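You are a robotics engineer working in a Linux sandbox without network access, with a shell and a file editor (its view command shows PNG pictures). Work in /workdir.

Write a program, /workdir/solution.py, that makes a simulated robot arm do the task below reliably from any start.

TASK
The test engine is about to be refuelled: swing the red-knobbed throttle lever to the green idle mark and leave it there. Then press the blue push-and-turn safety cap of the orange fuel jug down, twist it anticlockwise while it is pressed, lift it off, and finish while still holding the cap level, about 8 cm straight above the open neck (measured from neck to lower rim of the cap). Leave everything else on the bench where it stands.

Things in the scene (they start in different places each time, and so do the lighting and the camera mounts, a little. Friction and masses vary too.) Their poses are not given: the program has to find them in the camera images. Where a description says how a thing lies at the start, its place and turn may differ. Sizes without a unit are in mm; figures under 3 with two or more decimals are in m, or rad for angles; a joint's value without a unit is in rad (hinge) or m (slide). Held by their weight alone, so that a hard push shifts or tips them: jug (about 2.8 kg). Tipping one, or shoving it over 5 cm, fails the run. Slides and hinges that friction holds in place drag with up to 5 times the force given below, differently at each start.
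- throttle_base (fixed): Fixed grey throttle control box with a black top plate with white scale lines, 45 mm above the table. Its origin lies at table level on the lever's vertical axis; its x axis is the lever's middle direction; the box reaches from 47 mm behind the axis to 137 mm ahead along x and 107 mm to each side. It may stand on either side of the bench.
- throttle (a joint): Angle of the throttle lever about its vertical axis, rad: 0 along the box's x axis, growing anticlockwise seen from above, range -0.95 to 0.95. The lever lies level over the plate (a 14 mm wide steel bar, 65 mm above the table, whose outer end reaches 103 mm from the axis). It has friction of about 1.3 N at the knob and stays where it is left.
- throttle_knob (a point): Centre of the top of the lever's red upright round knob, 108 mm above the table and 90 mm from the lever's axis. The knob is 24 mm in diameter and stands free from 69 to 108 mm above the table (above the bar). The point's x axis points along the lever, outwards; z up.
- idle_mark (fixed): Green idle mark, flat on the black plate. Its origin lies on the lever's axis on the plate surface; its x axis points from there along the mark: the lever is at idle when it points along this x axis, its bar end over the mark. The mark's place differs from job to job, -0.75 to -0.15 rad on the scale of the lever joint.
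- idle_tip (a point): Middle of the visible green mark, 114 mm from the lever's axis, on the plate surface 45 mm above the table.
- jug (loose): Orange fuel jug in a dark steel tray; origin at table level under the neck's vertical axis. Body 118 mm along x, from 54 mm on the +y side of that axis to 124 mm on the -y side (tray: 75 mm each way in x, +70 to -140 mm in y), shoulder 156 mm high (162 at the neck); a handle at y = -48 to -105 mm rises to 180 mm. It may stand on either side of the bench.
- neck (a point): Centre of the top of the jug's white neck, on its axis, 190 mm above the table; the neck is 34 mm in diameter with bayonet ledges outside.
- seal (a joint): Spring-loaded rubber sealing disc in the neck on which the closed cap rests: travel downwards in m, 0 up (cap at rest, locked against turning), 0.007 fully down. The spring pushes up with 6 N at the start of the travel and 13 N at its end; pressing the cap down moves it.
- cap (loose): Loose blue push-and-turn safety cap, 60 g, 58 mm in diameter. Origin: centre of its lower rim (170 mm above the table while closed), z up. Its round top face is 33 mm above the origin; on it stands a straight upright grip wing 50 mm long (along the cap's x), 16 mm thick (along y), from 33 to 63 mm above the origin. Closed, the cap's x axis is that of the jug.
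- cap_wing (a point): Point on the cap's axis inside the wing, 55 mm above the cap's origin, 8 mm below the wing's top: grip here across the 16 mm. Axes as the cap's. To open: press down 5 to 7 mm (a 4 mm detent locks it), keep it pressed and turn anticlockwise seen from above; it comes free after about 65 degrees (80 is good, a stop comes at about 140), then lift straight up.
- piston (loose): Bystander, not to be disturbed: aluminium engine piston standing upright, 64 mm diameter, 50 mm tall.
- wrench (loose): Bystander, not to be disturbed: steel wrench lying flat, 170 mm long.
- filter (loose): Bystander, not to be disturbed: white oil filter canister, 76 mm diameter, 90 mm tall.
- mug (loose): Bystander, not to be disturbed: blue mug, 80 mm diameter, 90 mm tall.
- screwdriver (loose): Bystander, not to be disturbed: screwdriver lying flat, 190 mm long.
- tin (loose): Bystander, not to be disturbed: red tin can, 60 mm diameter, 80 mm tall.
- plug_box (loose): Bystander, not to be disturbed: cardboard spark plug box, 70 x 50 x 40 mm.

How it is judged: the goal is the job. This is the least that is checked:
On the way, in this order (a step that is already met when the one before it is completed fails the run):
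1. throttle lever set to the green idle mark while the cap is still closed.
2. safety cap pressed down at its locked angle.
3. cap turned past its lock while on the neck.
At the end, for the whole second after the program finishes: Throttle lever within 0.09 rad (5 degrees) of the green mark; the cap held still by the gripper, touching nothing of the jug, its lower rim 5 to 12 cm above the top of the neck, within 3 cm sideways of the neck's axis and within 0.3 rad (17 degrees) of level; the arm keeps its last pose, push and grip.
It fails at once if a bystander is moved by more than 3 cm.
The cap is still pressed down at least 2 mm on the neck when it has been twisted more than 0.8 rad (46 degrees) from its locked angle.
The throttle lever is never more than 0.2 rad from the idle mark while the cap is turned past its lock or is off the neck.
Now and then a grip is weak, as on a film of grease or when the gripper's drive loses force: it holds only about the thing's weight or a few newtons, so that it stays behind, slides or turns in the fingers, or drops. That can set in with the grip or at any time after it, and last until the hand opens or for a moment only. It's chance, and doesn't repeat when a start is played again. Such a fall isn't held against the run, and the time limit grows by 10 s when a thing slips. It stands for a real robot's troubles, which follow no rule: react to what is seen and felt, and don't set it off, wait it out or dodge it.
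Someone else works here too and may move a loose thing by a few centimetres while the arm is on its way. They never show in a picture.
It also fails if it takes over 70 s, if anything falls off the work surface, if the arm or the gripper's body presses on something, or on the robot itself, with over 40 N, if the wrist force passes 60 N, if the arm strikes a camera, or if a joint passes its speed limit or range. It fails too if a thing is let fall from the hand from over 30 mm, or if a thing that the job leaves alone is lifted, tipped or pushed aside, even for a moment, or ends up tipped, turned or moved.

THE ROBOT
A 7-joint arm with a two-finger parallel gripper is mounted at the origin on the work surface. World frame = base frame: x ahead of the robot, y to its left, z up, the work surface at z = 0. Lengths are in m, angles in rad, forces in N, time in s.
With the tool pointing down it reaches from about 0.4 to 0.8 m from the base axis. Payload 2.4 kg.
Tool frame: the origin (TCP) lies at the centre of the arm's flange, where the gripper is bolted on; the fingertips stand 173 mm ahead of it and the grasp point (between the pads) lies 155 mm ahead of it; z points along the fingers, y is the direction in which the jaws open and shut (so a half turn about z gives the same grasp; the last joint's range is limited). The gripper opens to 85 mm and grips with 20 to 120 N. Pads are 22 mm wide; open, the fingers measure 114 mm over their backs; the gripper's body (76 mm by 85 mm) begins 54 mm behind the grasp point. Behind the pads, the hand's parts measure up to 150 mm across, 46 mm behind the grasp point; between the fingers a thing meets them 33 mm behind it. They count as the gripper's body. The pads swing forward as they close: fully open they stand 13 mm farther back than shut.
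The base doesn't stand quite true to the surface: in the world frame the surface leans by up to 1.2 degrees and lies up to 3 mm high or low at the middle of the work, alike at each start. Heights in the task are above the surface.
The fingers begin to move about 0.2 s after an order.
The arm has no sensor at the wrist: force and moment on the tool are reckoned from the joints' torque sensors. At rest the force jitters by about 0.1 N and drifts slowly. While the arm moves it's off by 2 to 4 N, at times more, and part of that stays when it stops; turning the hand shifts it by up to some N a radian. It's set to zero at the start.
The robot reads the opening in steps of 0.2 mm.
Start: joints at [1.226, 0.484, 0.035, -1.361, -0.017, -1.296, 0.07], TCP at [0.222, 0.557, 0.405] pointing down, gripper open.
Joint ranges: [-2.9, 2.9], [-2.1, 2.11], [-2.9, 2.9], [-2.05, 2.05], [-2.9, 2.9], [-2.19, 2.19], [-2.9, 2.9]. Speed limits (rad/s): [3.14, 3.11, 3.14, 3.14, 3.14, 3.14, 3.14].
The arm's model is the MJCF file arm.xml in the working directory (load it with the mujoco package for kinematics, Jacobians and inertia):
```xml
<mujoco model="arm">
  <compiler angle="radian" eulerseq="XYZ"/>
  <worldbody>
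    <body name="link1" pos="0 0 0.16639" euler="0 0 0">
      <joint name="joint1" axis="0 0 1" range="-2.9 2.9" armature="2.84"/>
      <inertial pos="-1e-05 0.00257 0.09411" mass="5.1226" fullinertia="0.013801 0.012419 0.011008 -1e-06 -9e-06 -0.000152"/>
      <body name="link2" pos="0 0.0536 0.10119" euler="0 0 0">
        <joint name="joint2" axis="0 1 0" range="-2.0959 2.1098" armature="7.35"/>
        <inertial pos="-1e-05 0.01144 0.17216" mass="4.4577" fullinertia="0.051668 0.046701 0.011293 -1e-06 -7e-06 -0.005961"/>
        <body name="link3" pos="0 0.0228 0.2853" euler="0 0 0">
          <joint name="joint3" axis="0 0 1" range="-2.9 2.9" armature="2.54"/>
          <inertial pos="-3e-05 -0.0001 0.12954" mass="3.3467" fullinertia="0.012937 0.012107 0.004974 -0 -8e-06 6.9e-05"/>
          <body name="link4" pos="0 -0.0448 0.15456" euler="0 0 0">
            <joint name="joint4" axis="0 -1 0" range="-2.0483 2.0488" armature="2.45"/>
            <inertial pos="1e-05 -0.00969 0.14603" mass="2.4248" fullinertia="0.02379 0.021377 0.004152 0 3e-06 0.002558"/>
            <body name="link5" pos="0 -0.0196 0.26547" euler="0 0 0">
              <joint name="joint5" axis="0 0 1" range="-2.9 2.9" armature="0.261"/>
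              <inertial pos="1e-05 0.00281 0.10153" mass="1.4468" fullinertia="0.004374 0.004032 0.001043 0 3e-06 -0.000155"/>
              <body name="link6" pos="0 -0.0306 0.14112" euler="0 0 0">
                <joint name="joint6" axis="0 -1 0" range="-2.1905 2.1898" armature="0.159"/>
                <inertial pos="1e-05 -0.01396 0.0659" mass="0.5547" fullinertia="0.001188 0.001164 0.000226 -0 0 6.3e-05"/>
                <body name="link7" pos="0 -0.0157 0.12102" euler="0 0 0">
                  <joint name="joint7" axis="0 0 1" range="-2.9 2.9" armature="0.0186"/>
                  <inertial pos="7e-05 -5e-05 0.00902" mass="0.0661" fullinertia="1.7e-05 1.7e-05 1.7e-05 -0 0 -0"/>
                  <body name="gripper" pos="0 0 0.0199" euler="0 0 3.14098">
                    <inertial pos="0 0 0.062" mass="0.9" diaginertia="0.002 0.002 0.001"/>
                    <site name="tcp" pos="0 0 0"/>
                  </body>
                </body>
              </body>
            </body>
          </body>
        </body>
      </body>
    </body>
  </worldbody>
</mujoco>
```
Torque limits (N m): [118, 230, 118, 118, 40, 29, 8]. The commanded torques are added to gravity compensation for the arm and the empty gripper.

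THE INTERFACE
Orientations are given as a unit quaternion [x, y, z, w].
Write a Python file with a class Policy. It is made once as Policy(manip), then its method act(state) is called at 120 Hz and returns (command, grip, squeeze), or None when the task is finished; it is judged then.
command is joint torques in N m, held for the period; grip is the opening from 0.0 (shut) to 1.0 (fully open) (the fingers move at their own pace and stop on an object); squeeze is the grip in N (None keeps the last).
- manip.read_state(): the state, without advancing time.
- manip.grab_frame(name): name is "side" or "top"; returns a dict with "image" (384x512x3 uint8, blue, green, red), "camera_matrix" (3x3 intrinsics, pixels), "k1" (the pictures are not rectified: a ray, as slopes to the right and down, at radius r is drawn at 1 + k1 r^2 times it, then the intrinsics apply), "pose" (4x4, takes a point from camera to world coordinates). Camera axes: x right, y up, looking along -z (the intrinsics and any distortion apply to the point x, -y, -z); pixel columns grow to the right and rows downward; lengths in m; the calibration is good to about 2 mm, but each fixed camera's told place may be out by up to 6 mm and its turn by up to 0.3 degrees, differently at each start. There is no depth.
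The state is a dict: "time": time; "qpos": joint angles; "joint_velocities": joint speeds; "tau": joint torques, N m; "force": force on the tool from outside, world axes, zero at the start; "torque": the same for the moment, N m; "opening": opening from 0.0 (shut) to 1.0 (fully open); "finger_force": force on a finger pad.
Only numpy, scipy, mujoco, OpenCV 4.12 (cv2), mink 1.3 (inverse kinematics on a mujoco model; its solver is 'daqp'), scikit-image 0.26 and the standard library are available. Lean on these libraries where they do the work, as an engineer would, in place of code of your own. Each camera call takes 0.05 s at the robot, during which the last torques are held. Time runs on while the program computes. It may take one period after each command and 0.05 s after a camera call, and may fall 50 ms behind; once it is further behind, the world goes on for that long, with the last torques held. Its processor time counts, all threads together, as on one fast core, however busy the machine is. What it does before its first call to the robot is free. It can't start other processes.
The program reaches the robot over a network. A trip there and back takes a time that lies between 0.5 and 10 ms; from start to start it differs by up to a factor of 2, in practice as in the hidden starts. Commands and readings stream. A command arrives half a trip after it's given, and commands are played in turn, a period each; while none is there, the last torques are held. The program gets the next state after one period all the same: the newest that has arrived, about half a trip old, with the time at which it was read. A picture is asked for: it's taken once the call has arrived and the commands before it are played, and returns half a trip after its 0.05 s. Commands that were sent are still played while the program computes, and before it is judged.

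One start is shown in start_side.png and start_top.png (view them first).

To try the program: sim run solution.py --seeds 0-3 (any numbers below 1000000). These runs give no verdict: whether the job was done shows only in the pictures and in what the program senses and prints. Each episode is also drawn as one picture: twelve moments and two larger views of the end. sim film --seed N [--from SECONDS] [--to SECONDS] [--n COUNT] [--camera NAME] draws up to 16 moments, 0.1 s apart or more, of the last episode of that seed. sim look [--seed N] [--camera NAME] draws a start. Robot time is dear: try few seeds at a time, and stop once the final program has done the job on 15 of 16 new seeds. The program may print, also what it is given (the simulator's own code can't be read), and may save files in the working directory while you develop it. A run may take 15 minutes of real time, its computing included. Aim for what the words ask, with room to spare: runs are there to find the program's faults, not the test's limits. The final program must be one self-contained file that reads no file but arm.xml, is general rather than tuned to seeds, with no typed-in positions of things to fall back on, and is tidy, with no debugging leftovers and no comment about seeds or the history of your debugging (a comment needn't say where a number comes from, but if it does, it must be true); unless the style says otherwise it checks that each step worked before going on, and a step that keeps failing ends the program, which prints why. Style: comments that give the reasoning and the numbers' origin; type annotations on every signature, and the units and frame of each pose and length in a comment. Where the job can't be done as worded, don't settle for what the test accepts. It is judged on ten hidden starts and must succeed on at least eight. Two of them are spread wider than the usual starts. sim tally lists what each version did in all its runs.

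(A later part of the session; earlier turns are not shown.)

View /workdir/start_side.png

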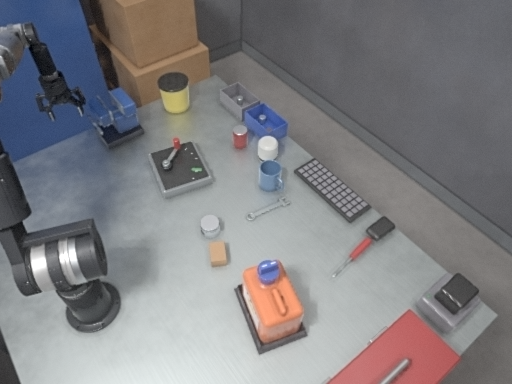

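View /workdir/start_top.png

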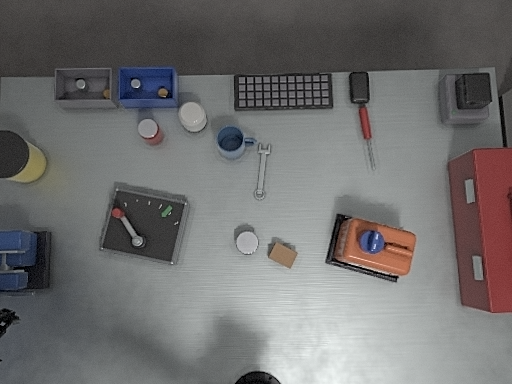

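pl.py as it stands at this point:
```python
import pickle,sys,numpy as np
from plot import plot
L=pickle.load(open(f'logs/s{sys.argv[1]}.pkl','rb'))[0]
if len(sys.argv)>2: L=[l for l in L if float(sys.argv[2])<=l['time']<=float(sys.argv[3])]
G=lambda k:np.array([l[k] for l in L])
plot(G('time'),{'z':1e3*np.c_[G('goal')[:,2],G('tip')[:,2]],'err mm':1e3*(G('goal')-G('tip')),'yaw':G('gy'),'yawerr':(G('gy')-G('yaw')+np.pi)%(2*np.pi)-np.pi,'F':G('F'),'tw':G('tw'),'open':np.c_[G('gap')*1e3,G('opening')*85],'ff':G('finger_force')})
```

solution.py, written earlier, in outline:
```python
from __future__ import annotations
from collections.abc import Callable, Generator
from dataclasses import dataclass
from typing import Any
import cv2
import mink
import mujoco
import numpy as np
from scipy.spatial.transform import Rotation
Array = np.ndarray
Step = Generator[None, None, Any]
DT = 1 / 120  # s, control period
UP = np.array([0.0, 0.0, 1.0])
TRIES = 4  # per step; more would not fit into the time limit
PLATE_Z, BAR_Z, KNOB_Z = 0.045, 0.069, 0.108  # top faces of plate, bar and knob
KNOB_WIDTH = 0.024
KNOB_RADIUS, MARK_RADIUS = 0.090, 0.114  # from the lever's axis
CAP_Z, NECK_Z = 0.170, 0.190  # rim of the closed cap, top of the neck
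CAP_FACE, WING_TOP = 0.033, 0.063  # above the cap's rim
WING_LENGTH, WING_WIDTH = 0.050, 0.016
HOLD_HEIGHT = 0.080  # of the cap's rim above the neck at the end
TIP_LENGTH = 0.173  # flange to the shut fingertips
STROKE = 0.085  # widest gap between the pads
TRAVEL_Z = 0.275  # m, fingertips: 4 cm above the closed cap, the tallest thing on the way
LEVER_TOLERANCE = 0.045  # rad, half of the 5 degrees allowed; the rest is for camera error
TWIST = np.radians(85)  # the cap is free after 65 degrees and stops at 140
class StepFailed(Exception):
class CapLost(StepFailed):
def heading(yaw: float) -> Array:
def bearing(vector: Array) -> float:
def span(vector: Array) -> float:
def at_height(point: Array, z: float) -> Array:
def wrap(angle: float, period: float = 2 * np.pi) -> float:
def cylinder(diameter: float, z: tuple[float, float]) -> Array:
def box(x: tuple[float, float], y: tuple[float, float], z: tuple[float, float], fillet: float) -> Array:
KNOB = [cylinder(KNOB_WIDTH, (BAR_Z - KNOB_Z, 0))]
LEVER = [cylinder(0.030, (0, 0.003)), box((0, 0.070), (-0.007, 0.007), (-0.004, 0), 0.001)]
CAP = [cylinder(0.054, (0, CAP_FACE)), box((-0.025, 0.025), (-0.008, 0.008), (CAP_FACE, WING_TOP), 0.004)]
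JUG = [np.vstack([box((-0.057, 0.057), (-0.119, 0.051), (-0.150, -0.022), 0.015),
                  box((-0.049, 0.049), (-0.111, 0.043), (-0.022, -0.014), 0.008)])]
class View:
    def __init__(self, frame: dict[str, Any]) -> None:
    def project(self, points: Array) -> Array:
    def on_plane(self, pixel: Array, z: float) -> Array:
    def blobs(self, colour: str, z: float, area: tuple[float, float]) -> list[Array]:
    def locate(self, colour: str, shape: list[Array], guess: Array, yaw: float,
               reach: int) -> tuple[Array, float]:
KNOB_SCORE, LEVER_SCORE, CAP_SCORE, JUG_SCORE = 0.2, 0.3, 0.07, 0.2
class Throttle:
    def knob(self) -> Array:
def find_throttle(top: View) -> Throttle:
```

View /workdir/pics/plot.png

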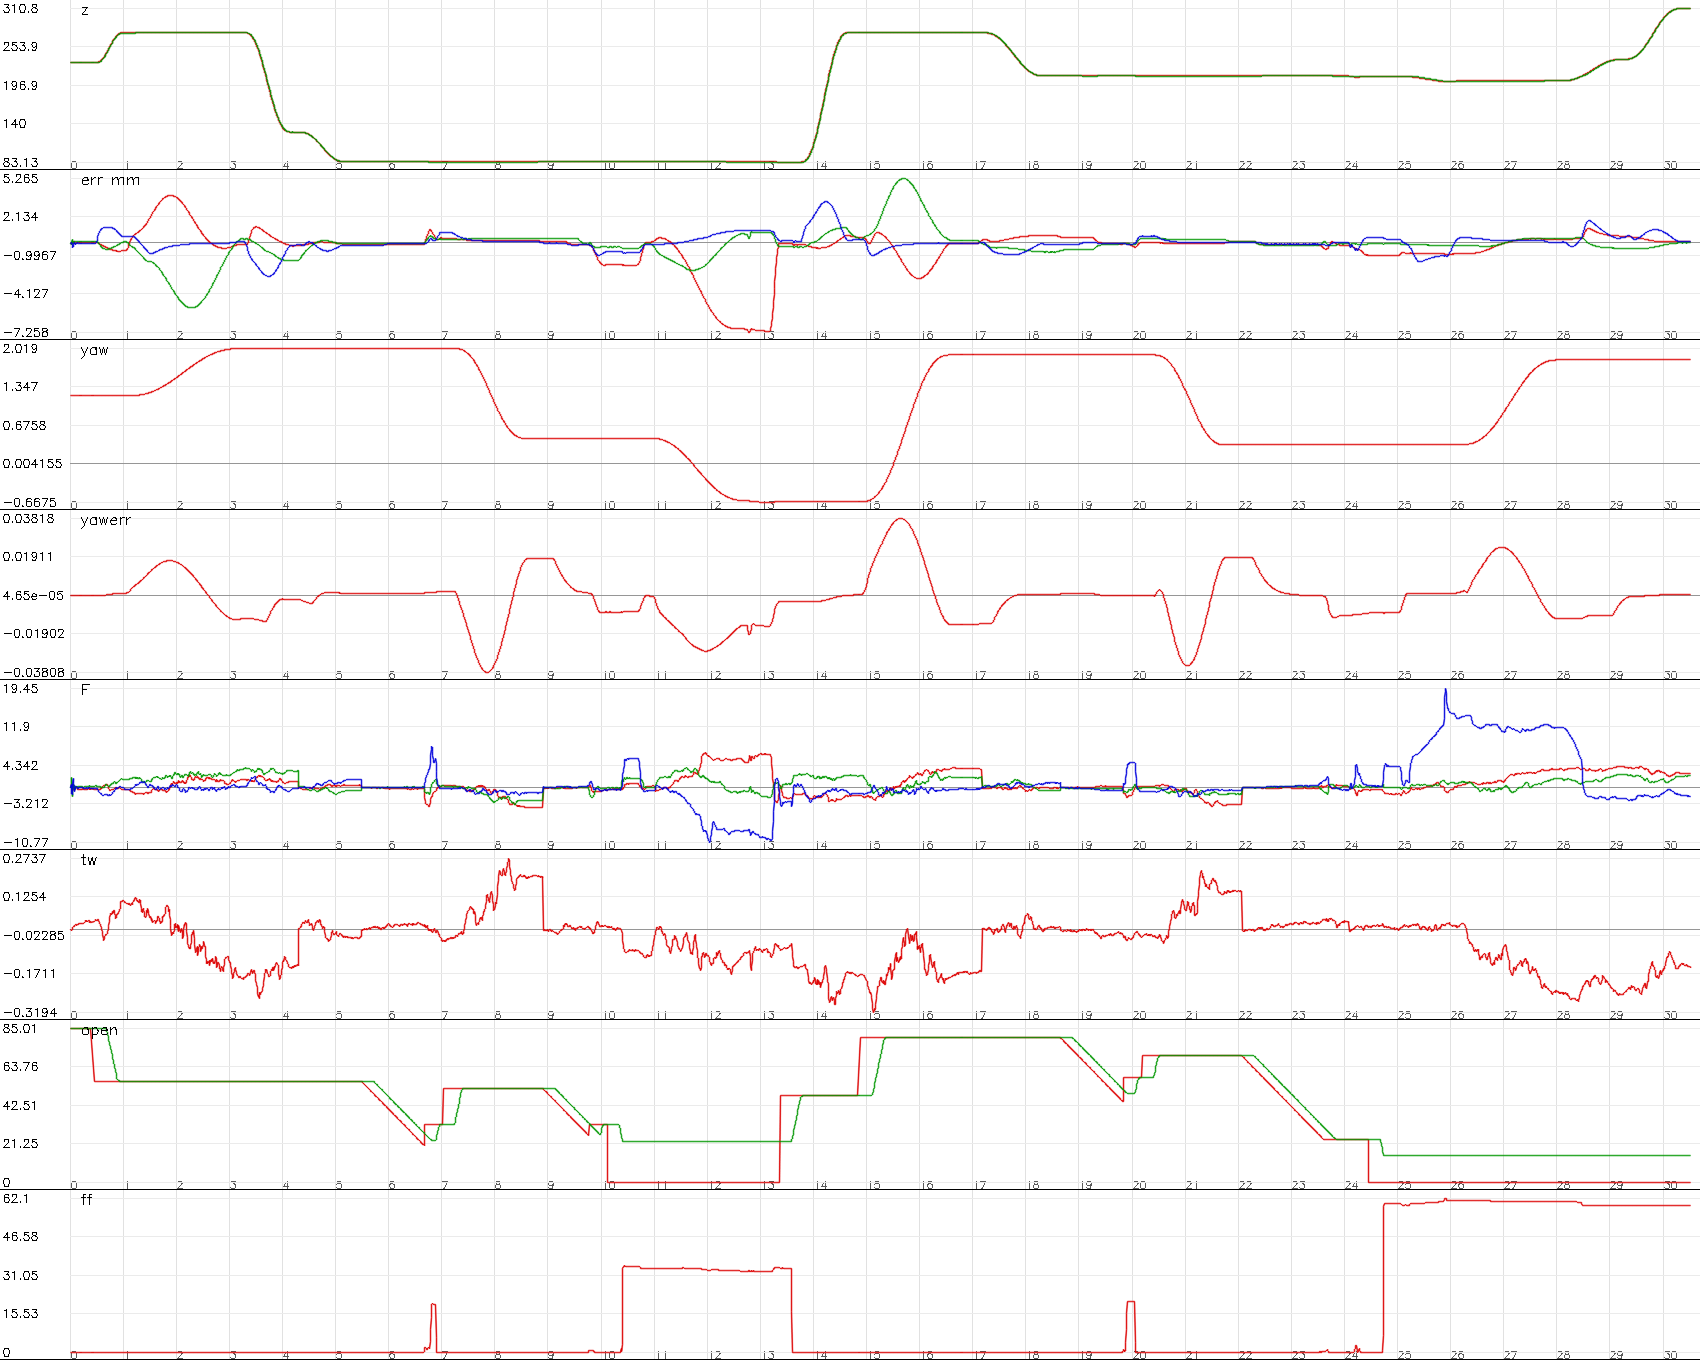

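```bash
cd /workdir; cat > arc.py <<'E'
import pickle,sys,numpy as np
from solution import *
from scipy.optimize import least_squares
np.set_printoptions(precision=1,suppress=True)
for s in sys.argv[1:]:
    L,F=pickle.load(open(f'logs/s{s}.pkl','rb'))
    th=find_throttle(View(F[0][2]))
    S=[l for l in L if l['finger_force']>25 and l['tip'][2]<.12 and l['gap']==0];P=np.array([l['tip'] for l in S])[40:]
    r=least_squares(lambda c:np.linalg.norm(P[:,:2]-c,axis=1)-.09,th.hub[:2]);c=np.r_[r.x,0]
    print(s,'cam %.3f %.3f'%(th.lever,th.idle),'felt %.3f %.3f'%(bearing(P[0]-c),bearing(P[-1]-c)),'res',1e3*abs(r.fun).max().round(5),'hub',1e3*(c-th.hub)[:2],'knob',1e3*(P[0]-th.knob())[:2],'dz',1e3*(P[-1,2]-P[0,2]).round(4),'maxcpu',round(max(l['cpu'] for l in L),3), 'err end %.3f'%wrap(find_lever(View(F[-1][2]),th)-th.idle))
E
python arc.py 1 2 3 4; python pl.py 3 23 35
```

View /workdir/pics/plot.png

```text
1 cam 0.448 -0.642 felt 0.526 -0.599 res 0.21000000000000002 hub [  5.7 -14.4] knob [ 2.5 -8.2] dz -1.3 maxcpu 0.075 err end 0.021
2 cam 0.390 -0.812 felt 0.385 -0.810 res 0.12999999999999998 hub [-10.2  -6.4] knob [-10.2  -6.8] dz -1.6 maxcpu 0.087 err end -0.002
3 cam 0.419 -0.745 felt 0.456 -0.723 res 0.17 hub [-0.9  1.1] knob [-2.2  4.1] dz -1.4 maxcpu 0.082 err end -0.032
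4 cam 0.549 -0.730 felt 0.589 -0.715 res 0.13999999999999999 hub [ 2.8 -2.9] knob [0.9 0.2] dz -1.5 maxcpu 0.087 err end 0.013
```

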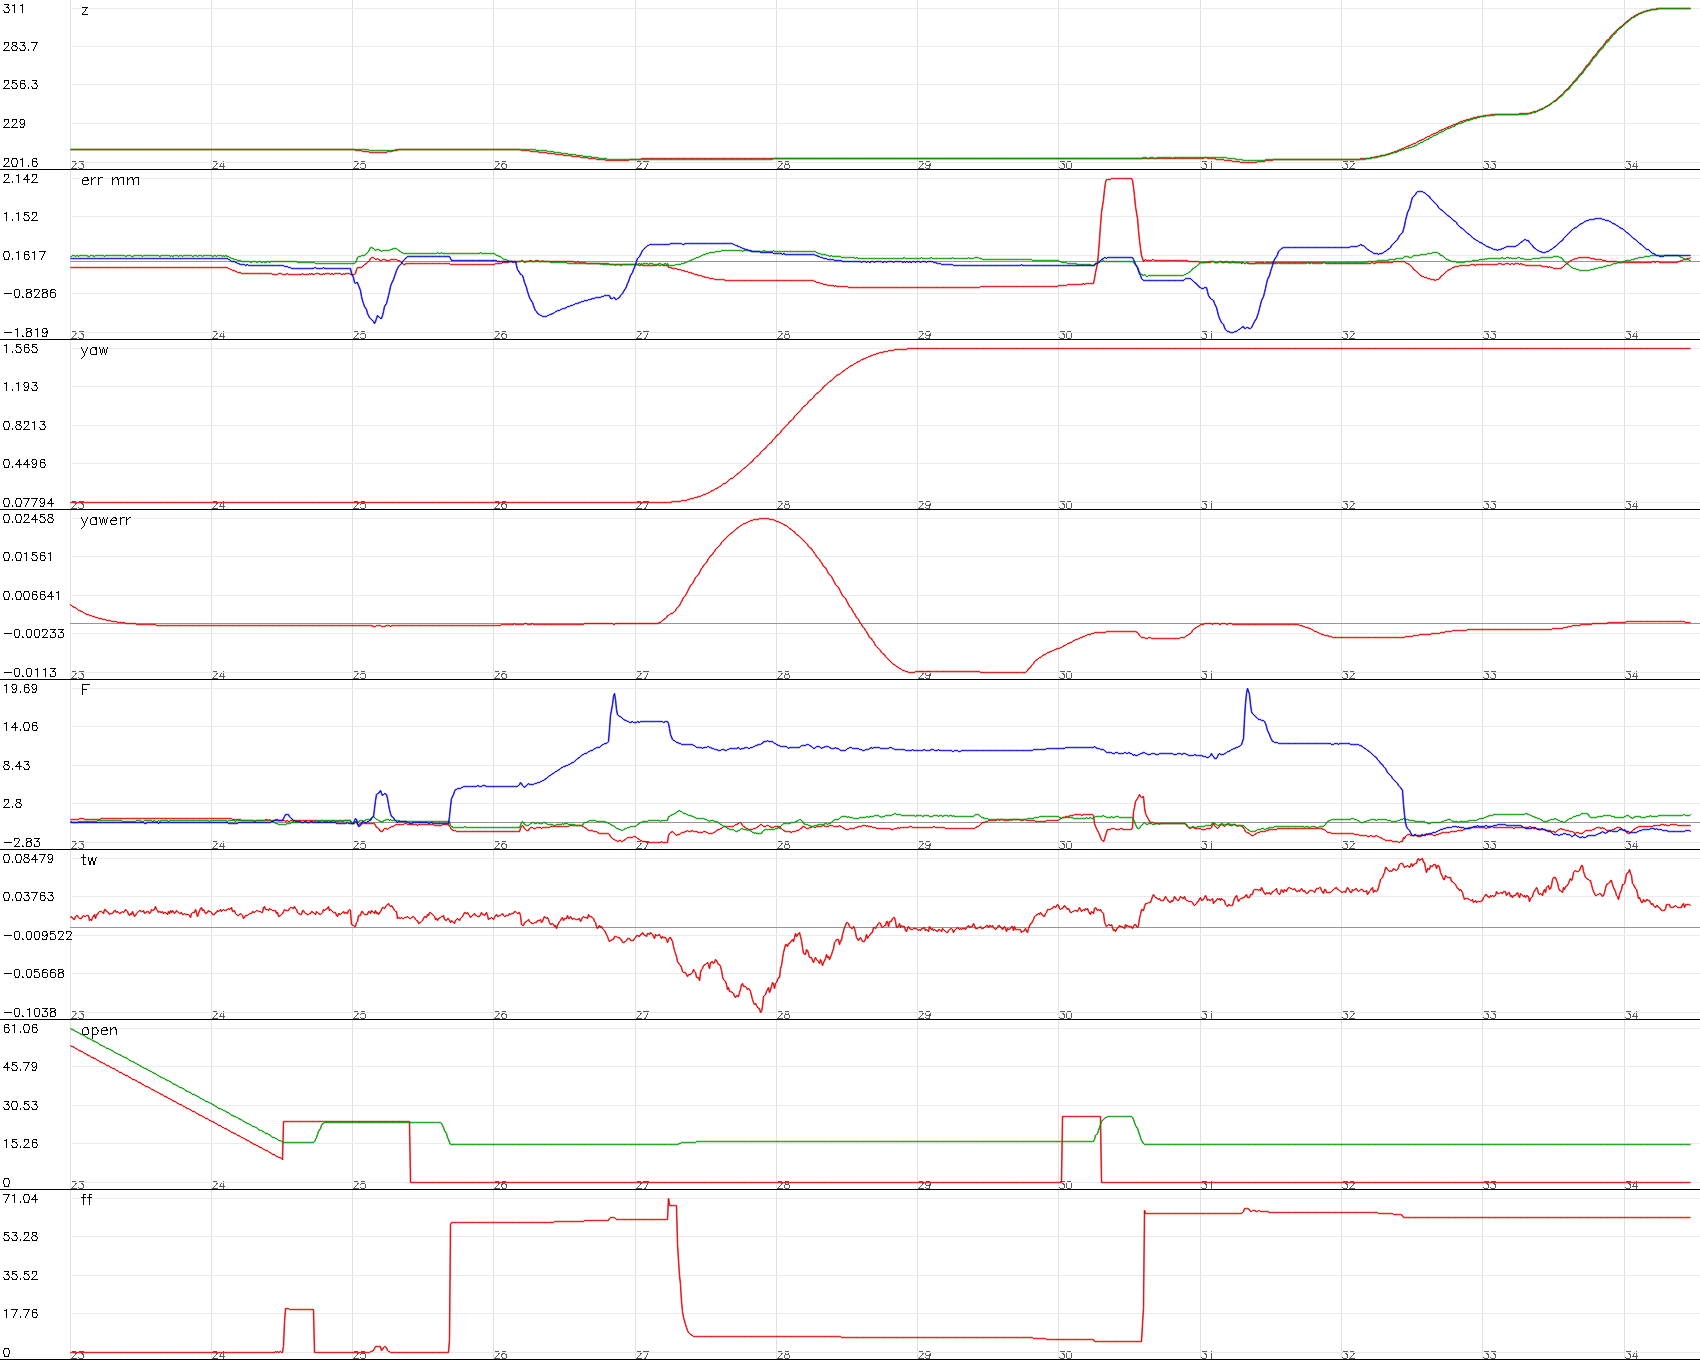

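```bash
cd /workdir; cat > bar.py <<'E'
import pickle,sys,numpy as np,vt
from solution import *
np.set_printoptions(precision=1,suppress=True)
def baryaw(v,hub,y):
    ys=y+np.arange(-12,13)*.01;R=[v.locate('bright',LEVER,hub,a,3) for a in ys];sc=np.array([r[1] for r in R]);w=np.exp((sc-sc.max())/.01);i=sc.argmax()
    return w@ys/w.sum(),R[i][0]
out=[]
for s in sys.argv[1:]:
    L,F=pickle.load(open(f'logs/s{s}.pkl','rb'))
    v0,v1=View(F[0][2]),View(F[-1][2]);th=find_throttle(v0);e=find_lever(v1,th)
    b0,h0=baryaw(v0,th.hub,th.lever);b1,h1=baryaw(v1,th.hub,e)
    print(s,'start knob %.3f bar %.3f | end knob %.3f bar %.3f idle %.3f'%(th.lever,b0,e,b1,th.idle),1e3*(h0-th.hub),1e3*(h1-th.hub))
    for v,f,a in((v0,F[0][2],th.lever),(v1,F[-1][2],e)):
        c=th.hub+.06*heading((th.idle+a)/2);im=vt.crop(f,c,30,8);o=vt.proj(f,c).round()-30
        D=lambda P,col:cv2.polylines(im,[cv2.convexHull(((v.project(P)-o+.5)*8-.5).round().astype('i4'))],True,col)
        D(KNOB[0]+at_height(th.hub+.09*heading(a),KNOB_Z),(0,255,255));D(np.array([th.hub,th.hub+.09*heading(a)]),(0,255,255))
        D(np.array([at_height(th.hub,PLATE_Z),at_height(th.hub,PLATE_Z)+.14*heading(th.idle)]),(255,255,0));out.append(im)
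cv2.imwrite('pics/fr.png',np.vstack([np.hstack(out[i:i+4]) for i in range(0,len(out),4)]))
E
python bar.py 1 2 3 4
```

View /workdir/pics/fr.png

```text
1 start knob 0.448 bar 0.499 | end knob -0.621 bar -0.570 idle -0.642 [-0.  -2.8  0. ] [ 0.3 -5.   0. ]
2 start knob 0.390 bar 0.383 | end knob -0.814 bar -0.813 idle -0.812 [0.4 0.  0. ] [ 0.3 -2.3  0. ]
3 start knob 0.419 bar 0.424 | end knob -0.776 bar -0.716 idle -0.745 [-0.  -0.2  0. ] [ 0.  -2.6  0. ]
4 start knob 0.549 bar 0.594 | end knob -0.717 bar -0.710 idle -0.730 [ 0.6 -2.9  0. ] [ 0.4 -2.8  0. ]
```

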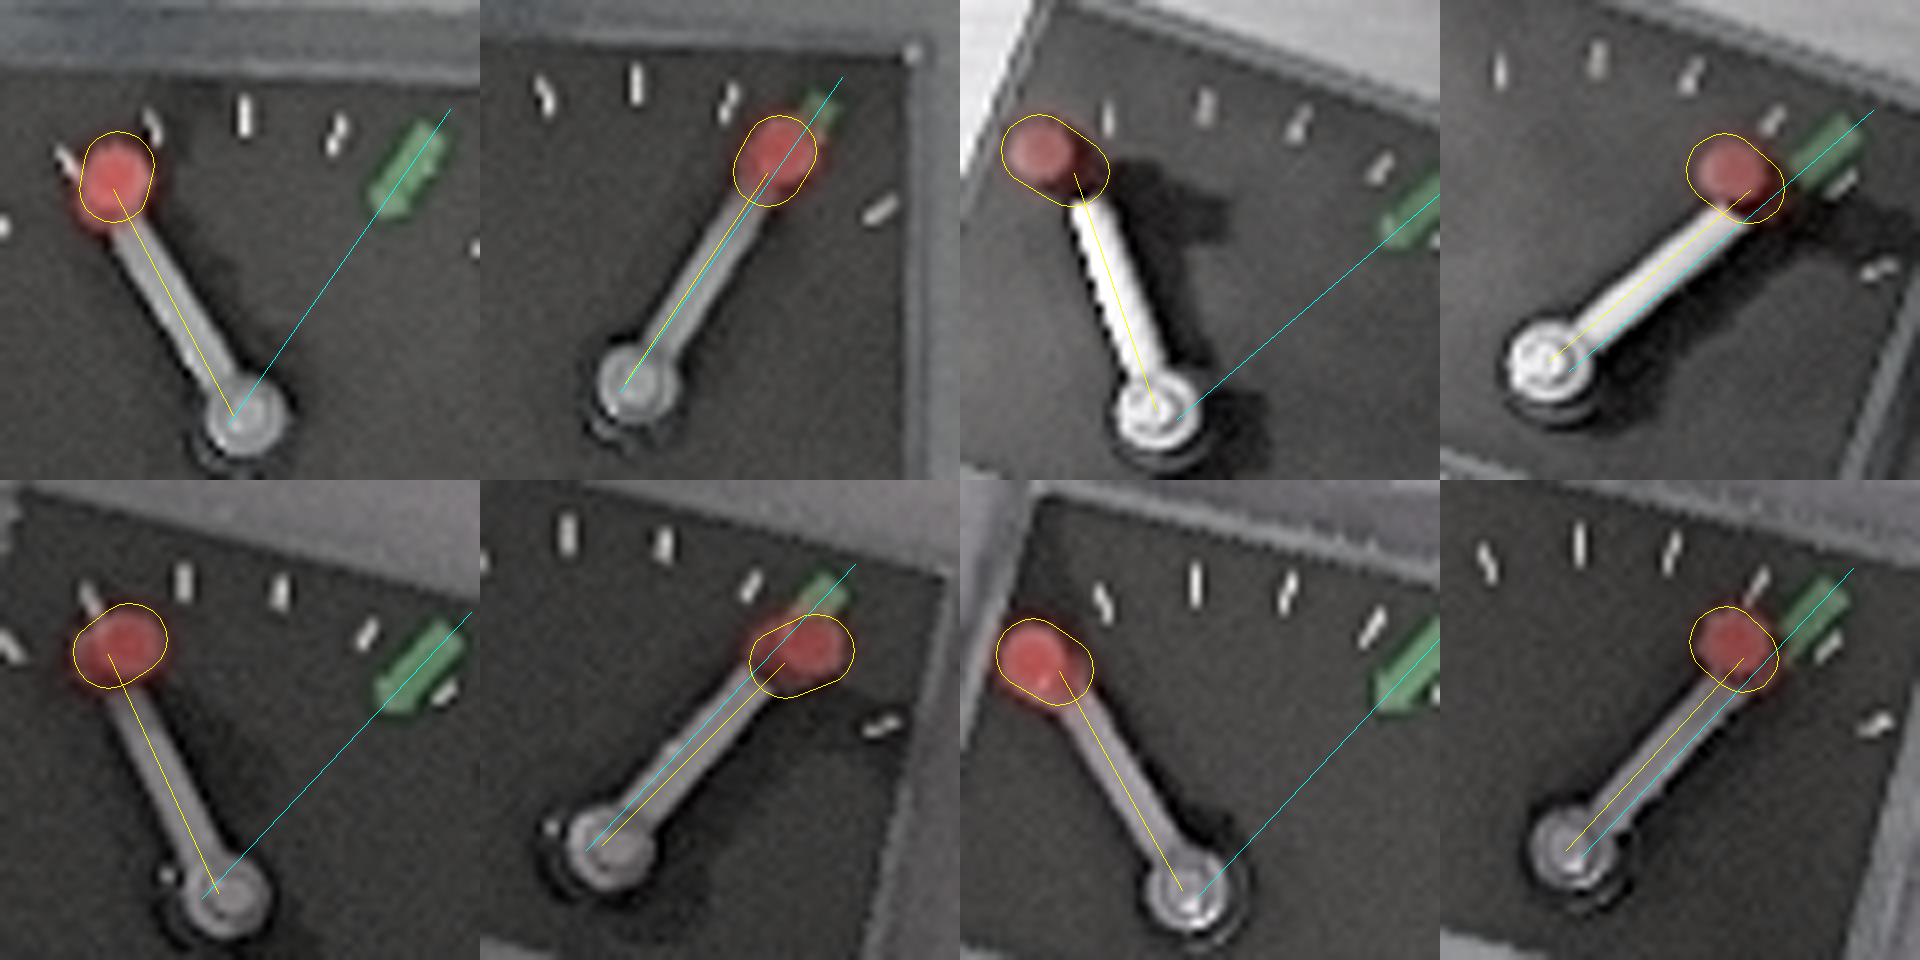

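```bash
cd /workdir; cat > bar2.py <<'E'
import pickle,sys,numpy as np,vt
from solution import *
np.set_printoptions(precision=3,suppress=True,linewidth=200)
def fit(v,c,S,hub,y):
    for step,n in((.04,3),(.01,3)):
        ys=y+step*np.arange(-n,n+1);R=[v.locate(c,S,hub,a,4) for a in ys];i=np.argmax([r[1] for r in R]);y=ys[i];hub=R[i][0]
    return hub,y,R[i][1]
def V(f):
    v=View(f);g=cv2.cvtColor(f['image'],cv2.COLOR_BGR2GRAY).astype('f4');v.maps['lin']=g/100;v.maps['sq']=np.sqrt(g)/5;v.maps['log']=np.log(g+20)
    v.maps['rel']=np.minimum(g/(cv2.GaussianBlur(g,(0,0),6)+5),1.5)
    v.maps['redlin']=(lambda b,g,r:(r-g)/60)(*cv2.split(f['image'].astype('f4')))
    return v
st=[V(vt.load(s)['top'][0]) for s in range(20)];T=[find_throttle(v) for v in st]
marks=[min(v.blobs('green',PLATE_Z,(1.5e-4,1.5e-3)),key=lambda m:span(m-t.hub)) for v,t in zip(st,T)]
runs=[]
for s in(1,2,3,4):
    L,F=pickle.load(open(f'logs/s{s}.pkl','rb'));runs.append((V(F[0][2]),V(F[-1][2])))
felt=np.array([[.526,-.599],[.385,-.81],[.456,-.723],[.589,-.715]])
for hw,hz in((.030,.003),(.030,.008)):
  S=[cylinder(hw,(0,hz)),box((0,.074),(-.007,.007),(-.004,0),.001)]
  for c in('lin','sq','log','rel'):
    R=[]
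    for v,t,m in zip(st,T,marks):
        h,y,sc=fit(v,c,S,t.hub,t.lever);k,_=v.locate('redlin',KNOB,t.knob(),0,5);k2,_=v.locate('red',KNOB,t.knob(),0,5);R.append([1e3*span(m-h),1e3*span(k-h),y-bearing(k-h),1e3*span(k2-h),y-bearing(k2-h),sc])
    E=[]
    for (a,b),f in zip(runs,felt):
        t=find_throttle(a);h0,y0,_=fit(a,c,S,t.hub,t.lever);h1,y1,_=fit(b,c,S,t.hub,find_lever(b,t));E.append([1e3*span(h1-h0),y0-f[0],y1-f[1]])
    print(hz,c,np.mean(R,0),np.std(R,0),np.min(R,0)[-1].round(2),'\n    ',*np.array(E).T)
E
python bar2.py
```

```text
0.003 lin [110.704  89.886   0.005  90.935   0.008   0.914] [0.802 1.182 0.014 1.671 0.026 0.198] 0.61 
     [2.413 2.584 1.559 0.088] [-0.008 -0.005 -0.017  0.01 ] [ 0.008 -0.014  0.017 -0.012]
0.003 sq [110.642  89.988   0.005  91.035   0.008   1.104] [0.875 1.189 0.015 1.658 0.027 0.155] 0.77 
     [2.178 2.119 1.154 0.308] [-0.038 -0.005 -0.007  0.01 ] [ 0.018 -0.024  0.027 -0.002]
0.003 log [110.7    89.98    0.005  91.028   0.008   1.006] [0.78  1.23  0.014 1.696 0.026 0.118] 0.73 
     [2.128 2.417 1.155 0.456] [-0.038 -0.005 -0.007 -0.   ] [ 0.018 -0.014  0.027 -0.002]
0.003 rel [110.676  89.99    0.004  91.037   0.007   0.925] [0.821 1.197 0.014 1.643 0.027 0.064] 0.8 
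     [2.456 2.176 1.576 1.163] [-0.008 -0.005 -0.017 -0.01 ] [ 0.008 -0.014 -0.013 -0.012]
0.008 lin [110.591  89.838   0.007  90.891   0.01    0.893] [0.975 1.296 0.013 1.772 0.023 0.191] 0.59 
     [2.033 3.434 1.53  0.191] [-0.038 -0.015 -0.017  0.01 ] [ 0.008 -0.004  0.017 -0.012]
0.008 sq [110.544  90.144   0.008  91.197   0.011   1.073] [0.827 1.302 0.011 1.83  0.022 0.151] 0.75 
     [2.235 3.281 0.852 0.652] [-0.038 -0.005 -0.007 -0.   ] [ 0.018 -0.004  0.017 -0.012]
0.008 log [110.549  90.215   0.009  91.267   0.012   0.979] [0.948 1.326 0.011 1.837 0.022 0.118] 0.71 
     [2.202 3.178 0.851 0.682] [-0.038 -0.005 -0.007 -0.   ] [ 0.018 -0.004  0.017 -0.012]
0.008 rel [110.554  90.058   0.009  91.111   0.012   0.902] [0.964 1.196 0.012 1.769 0.021 0.063] 0.79 
     [2.16  0.92  1.349 0.298] [-0.038  0.035 -0.017  0.01 ] [ 0.008 -0.004 -0.013 -0.002]
```

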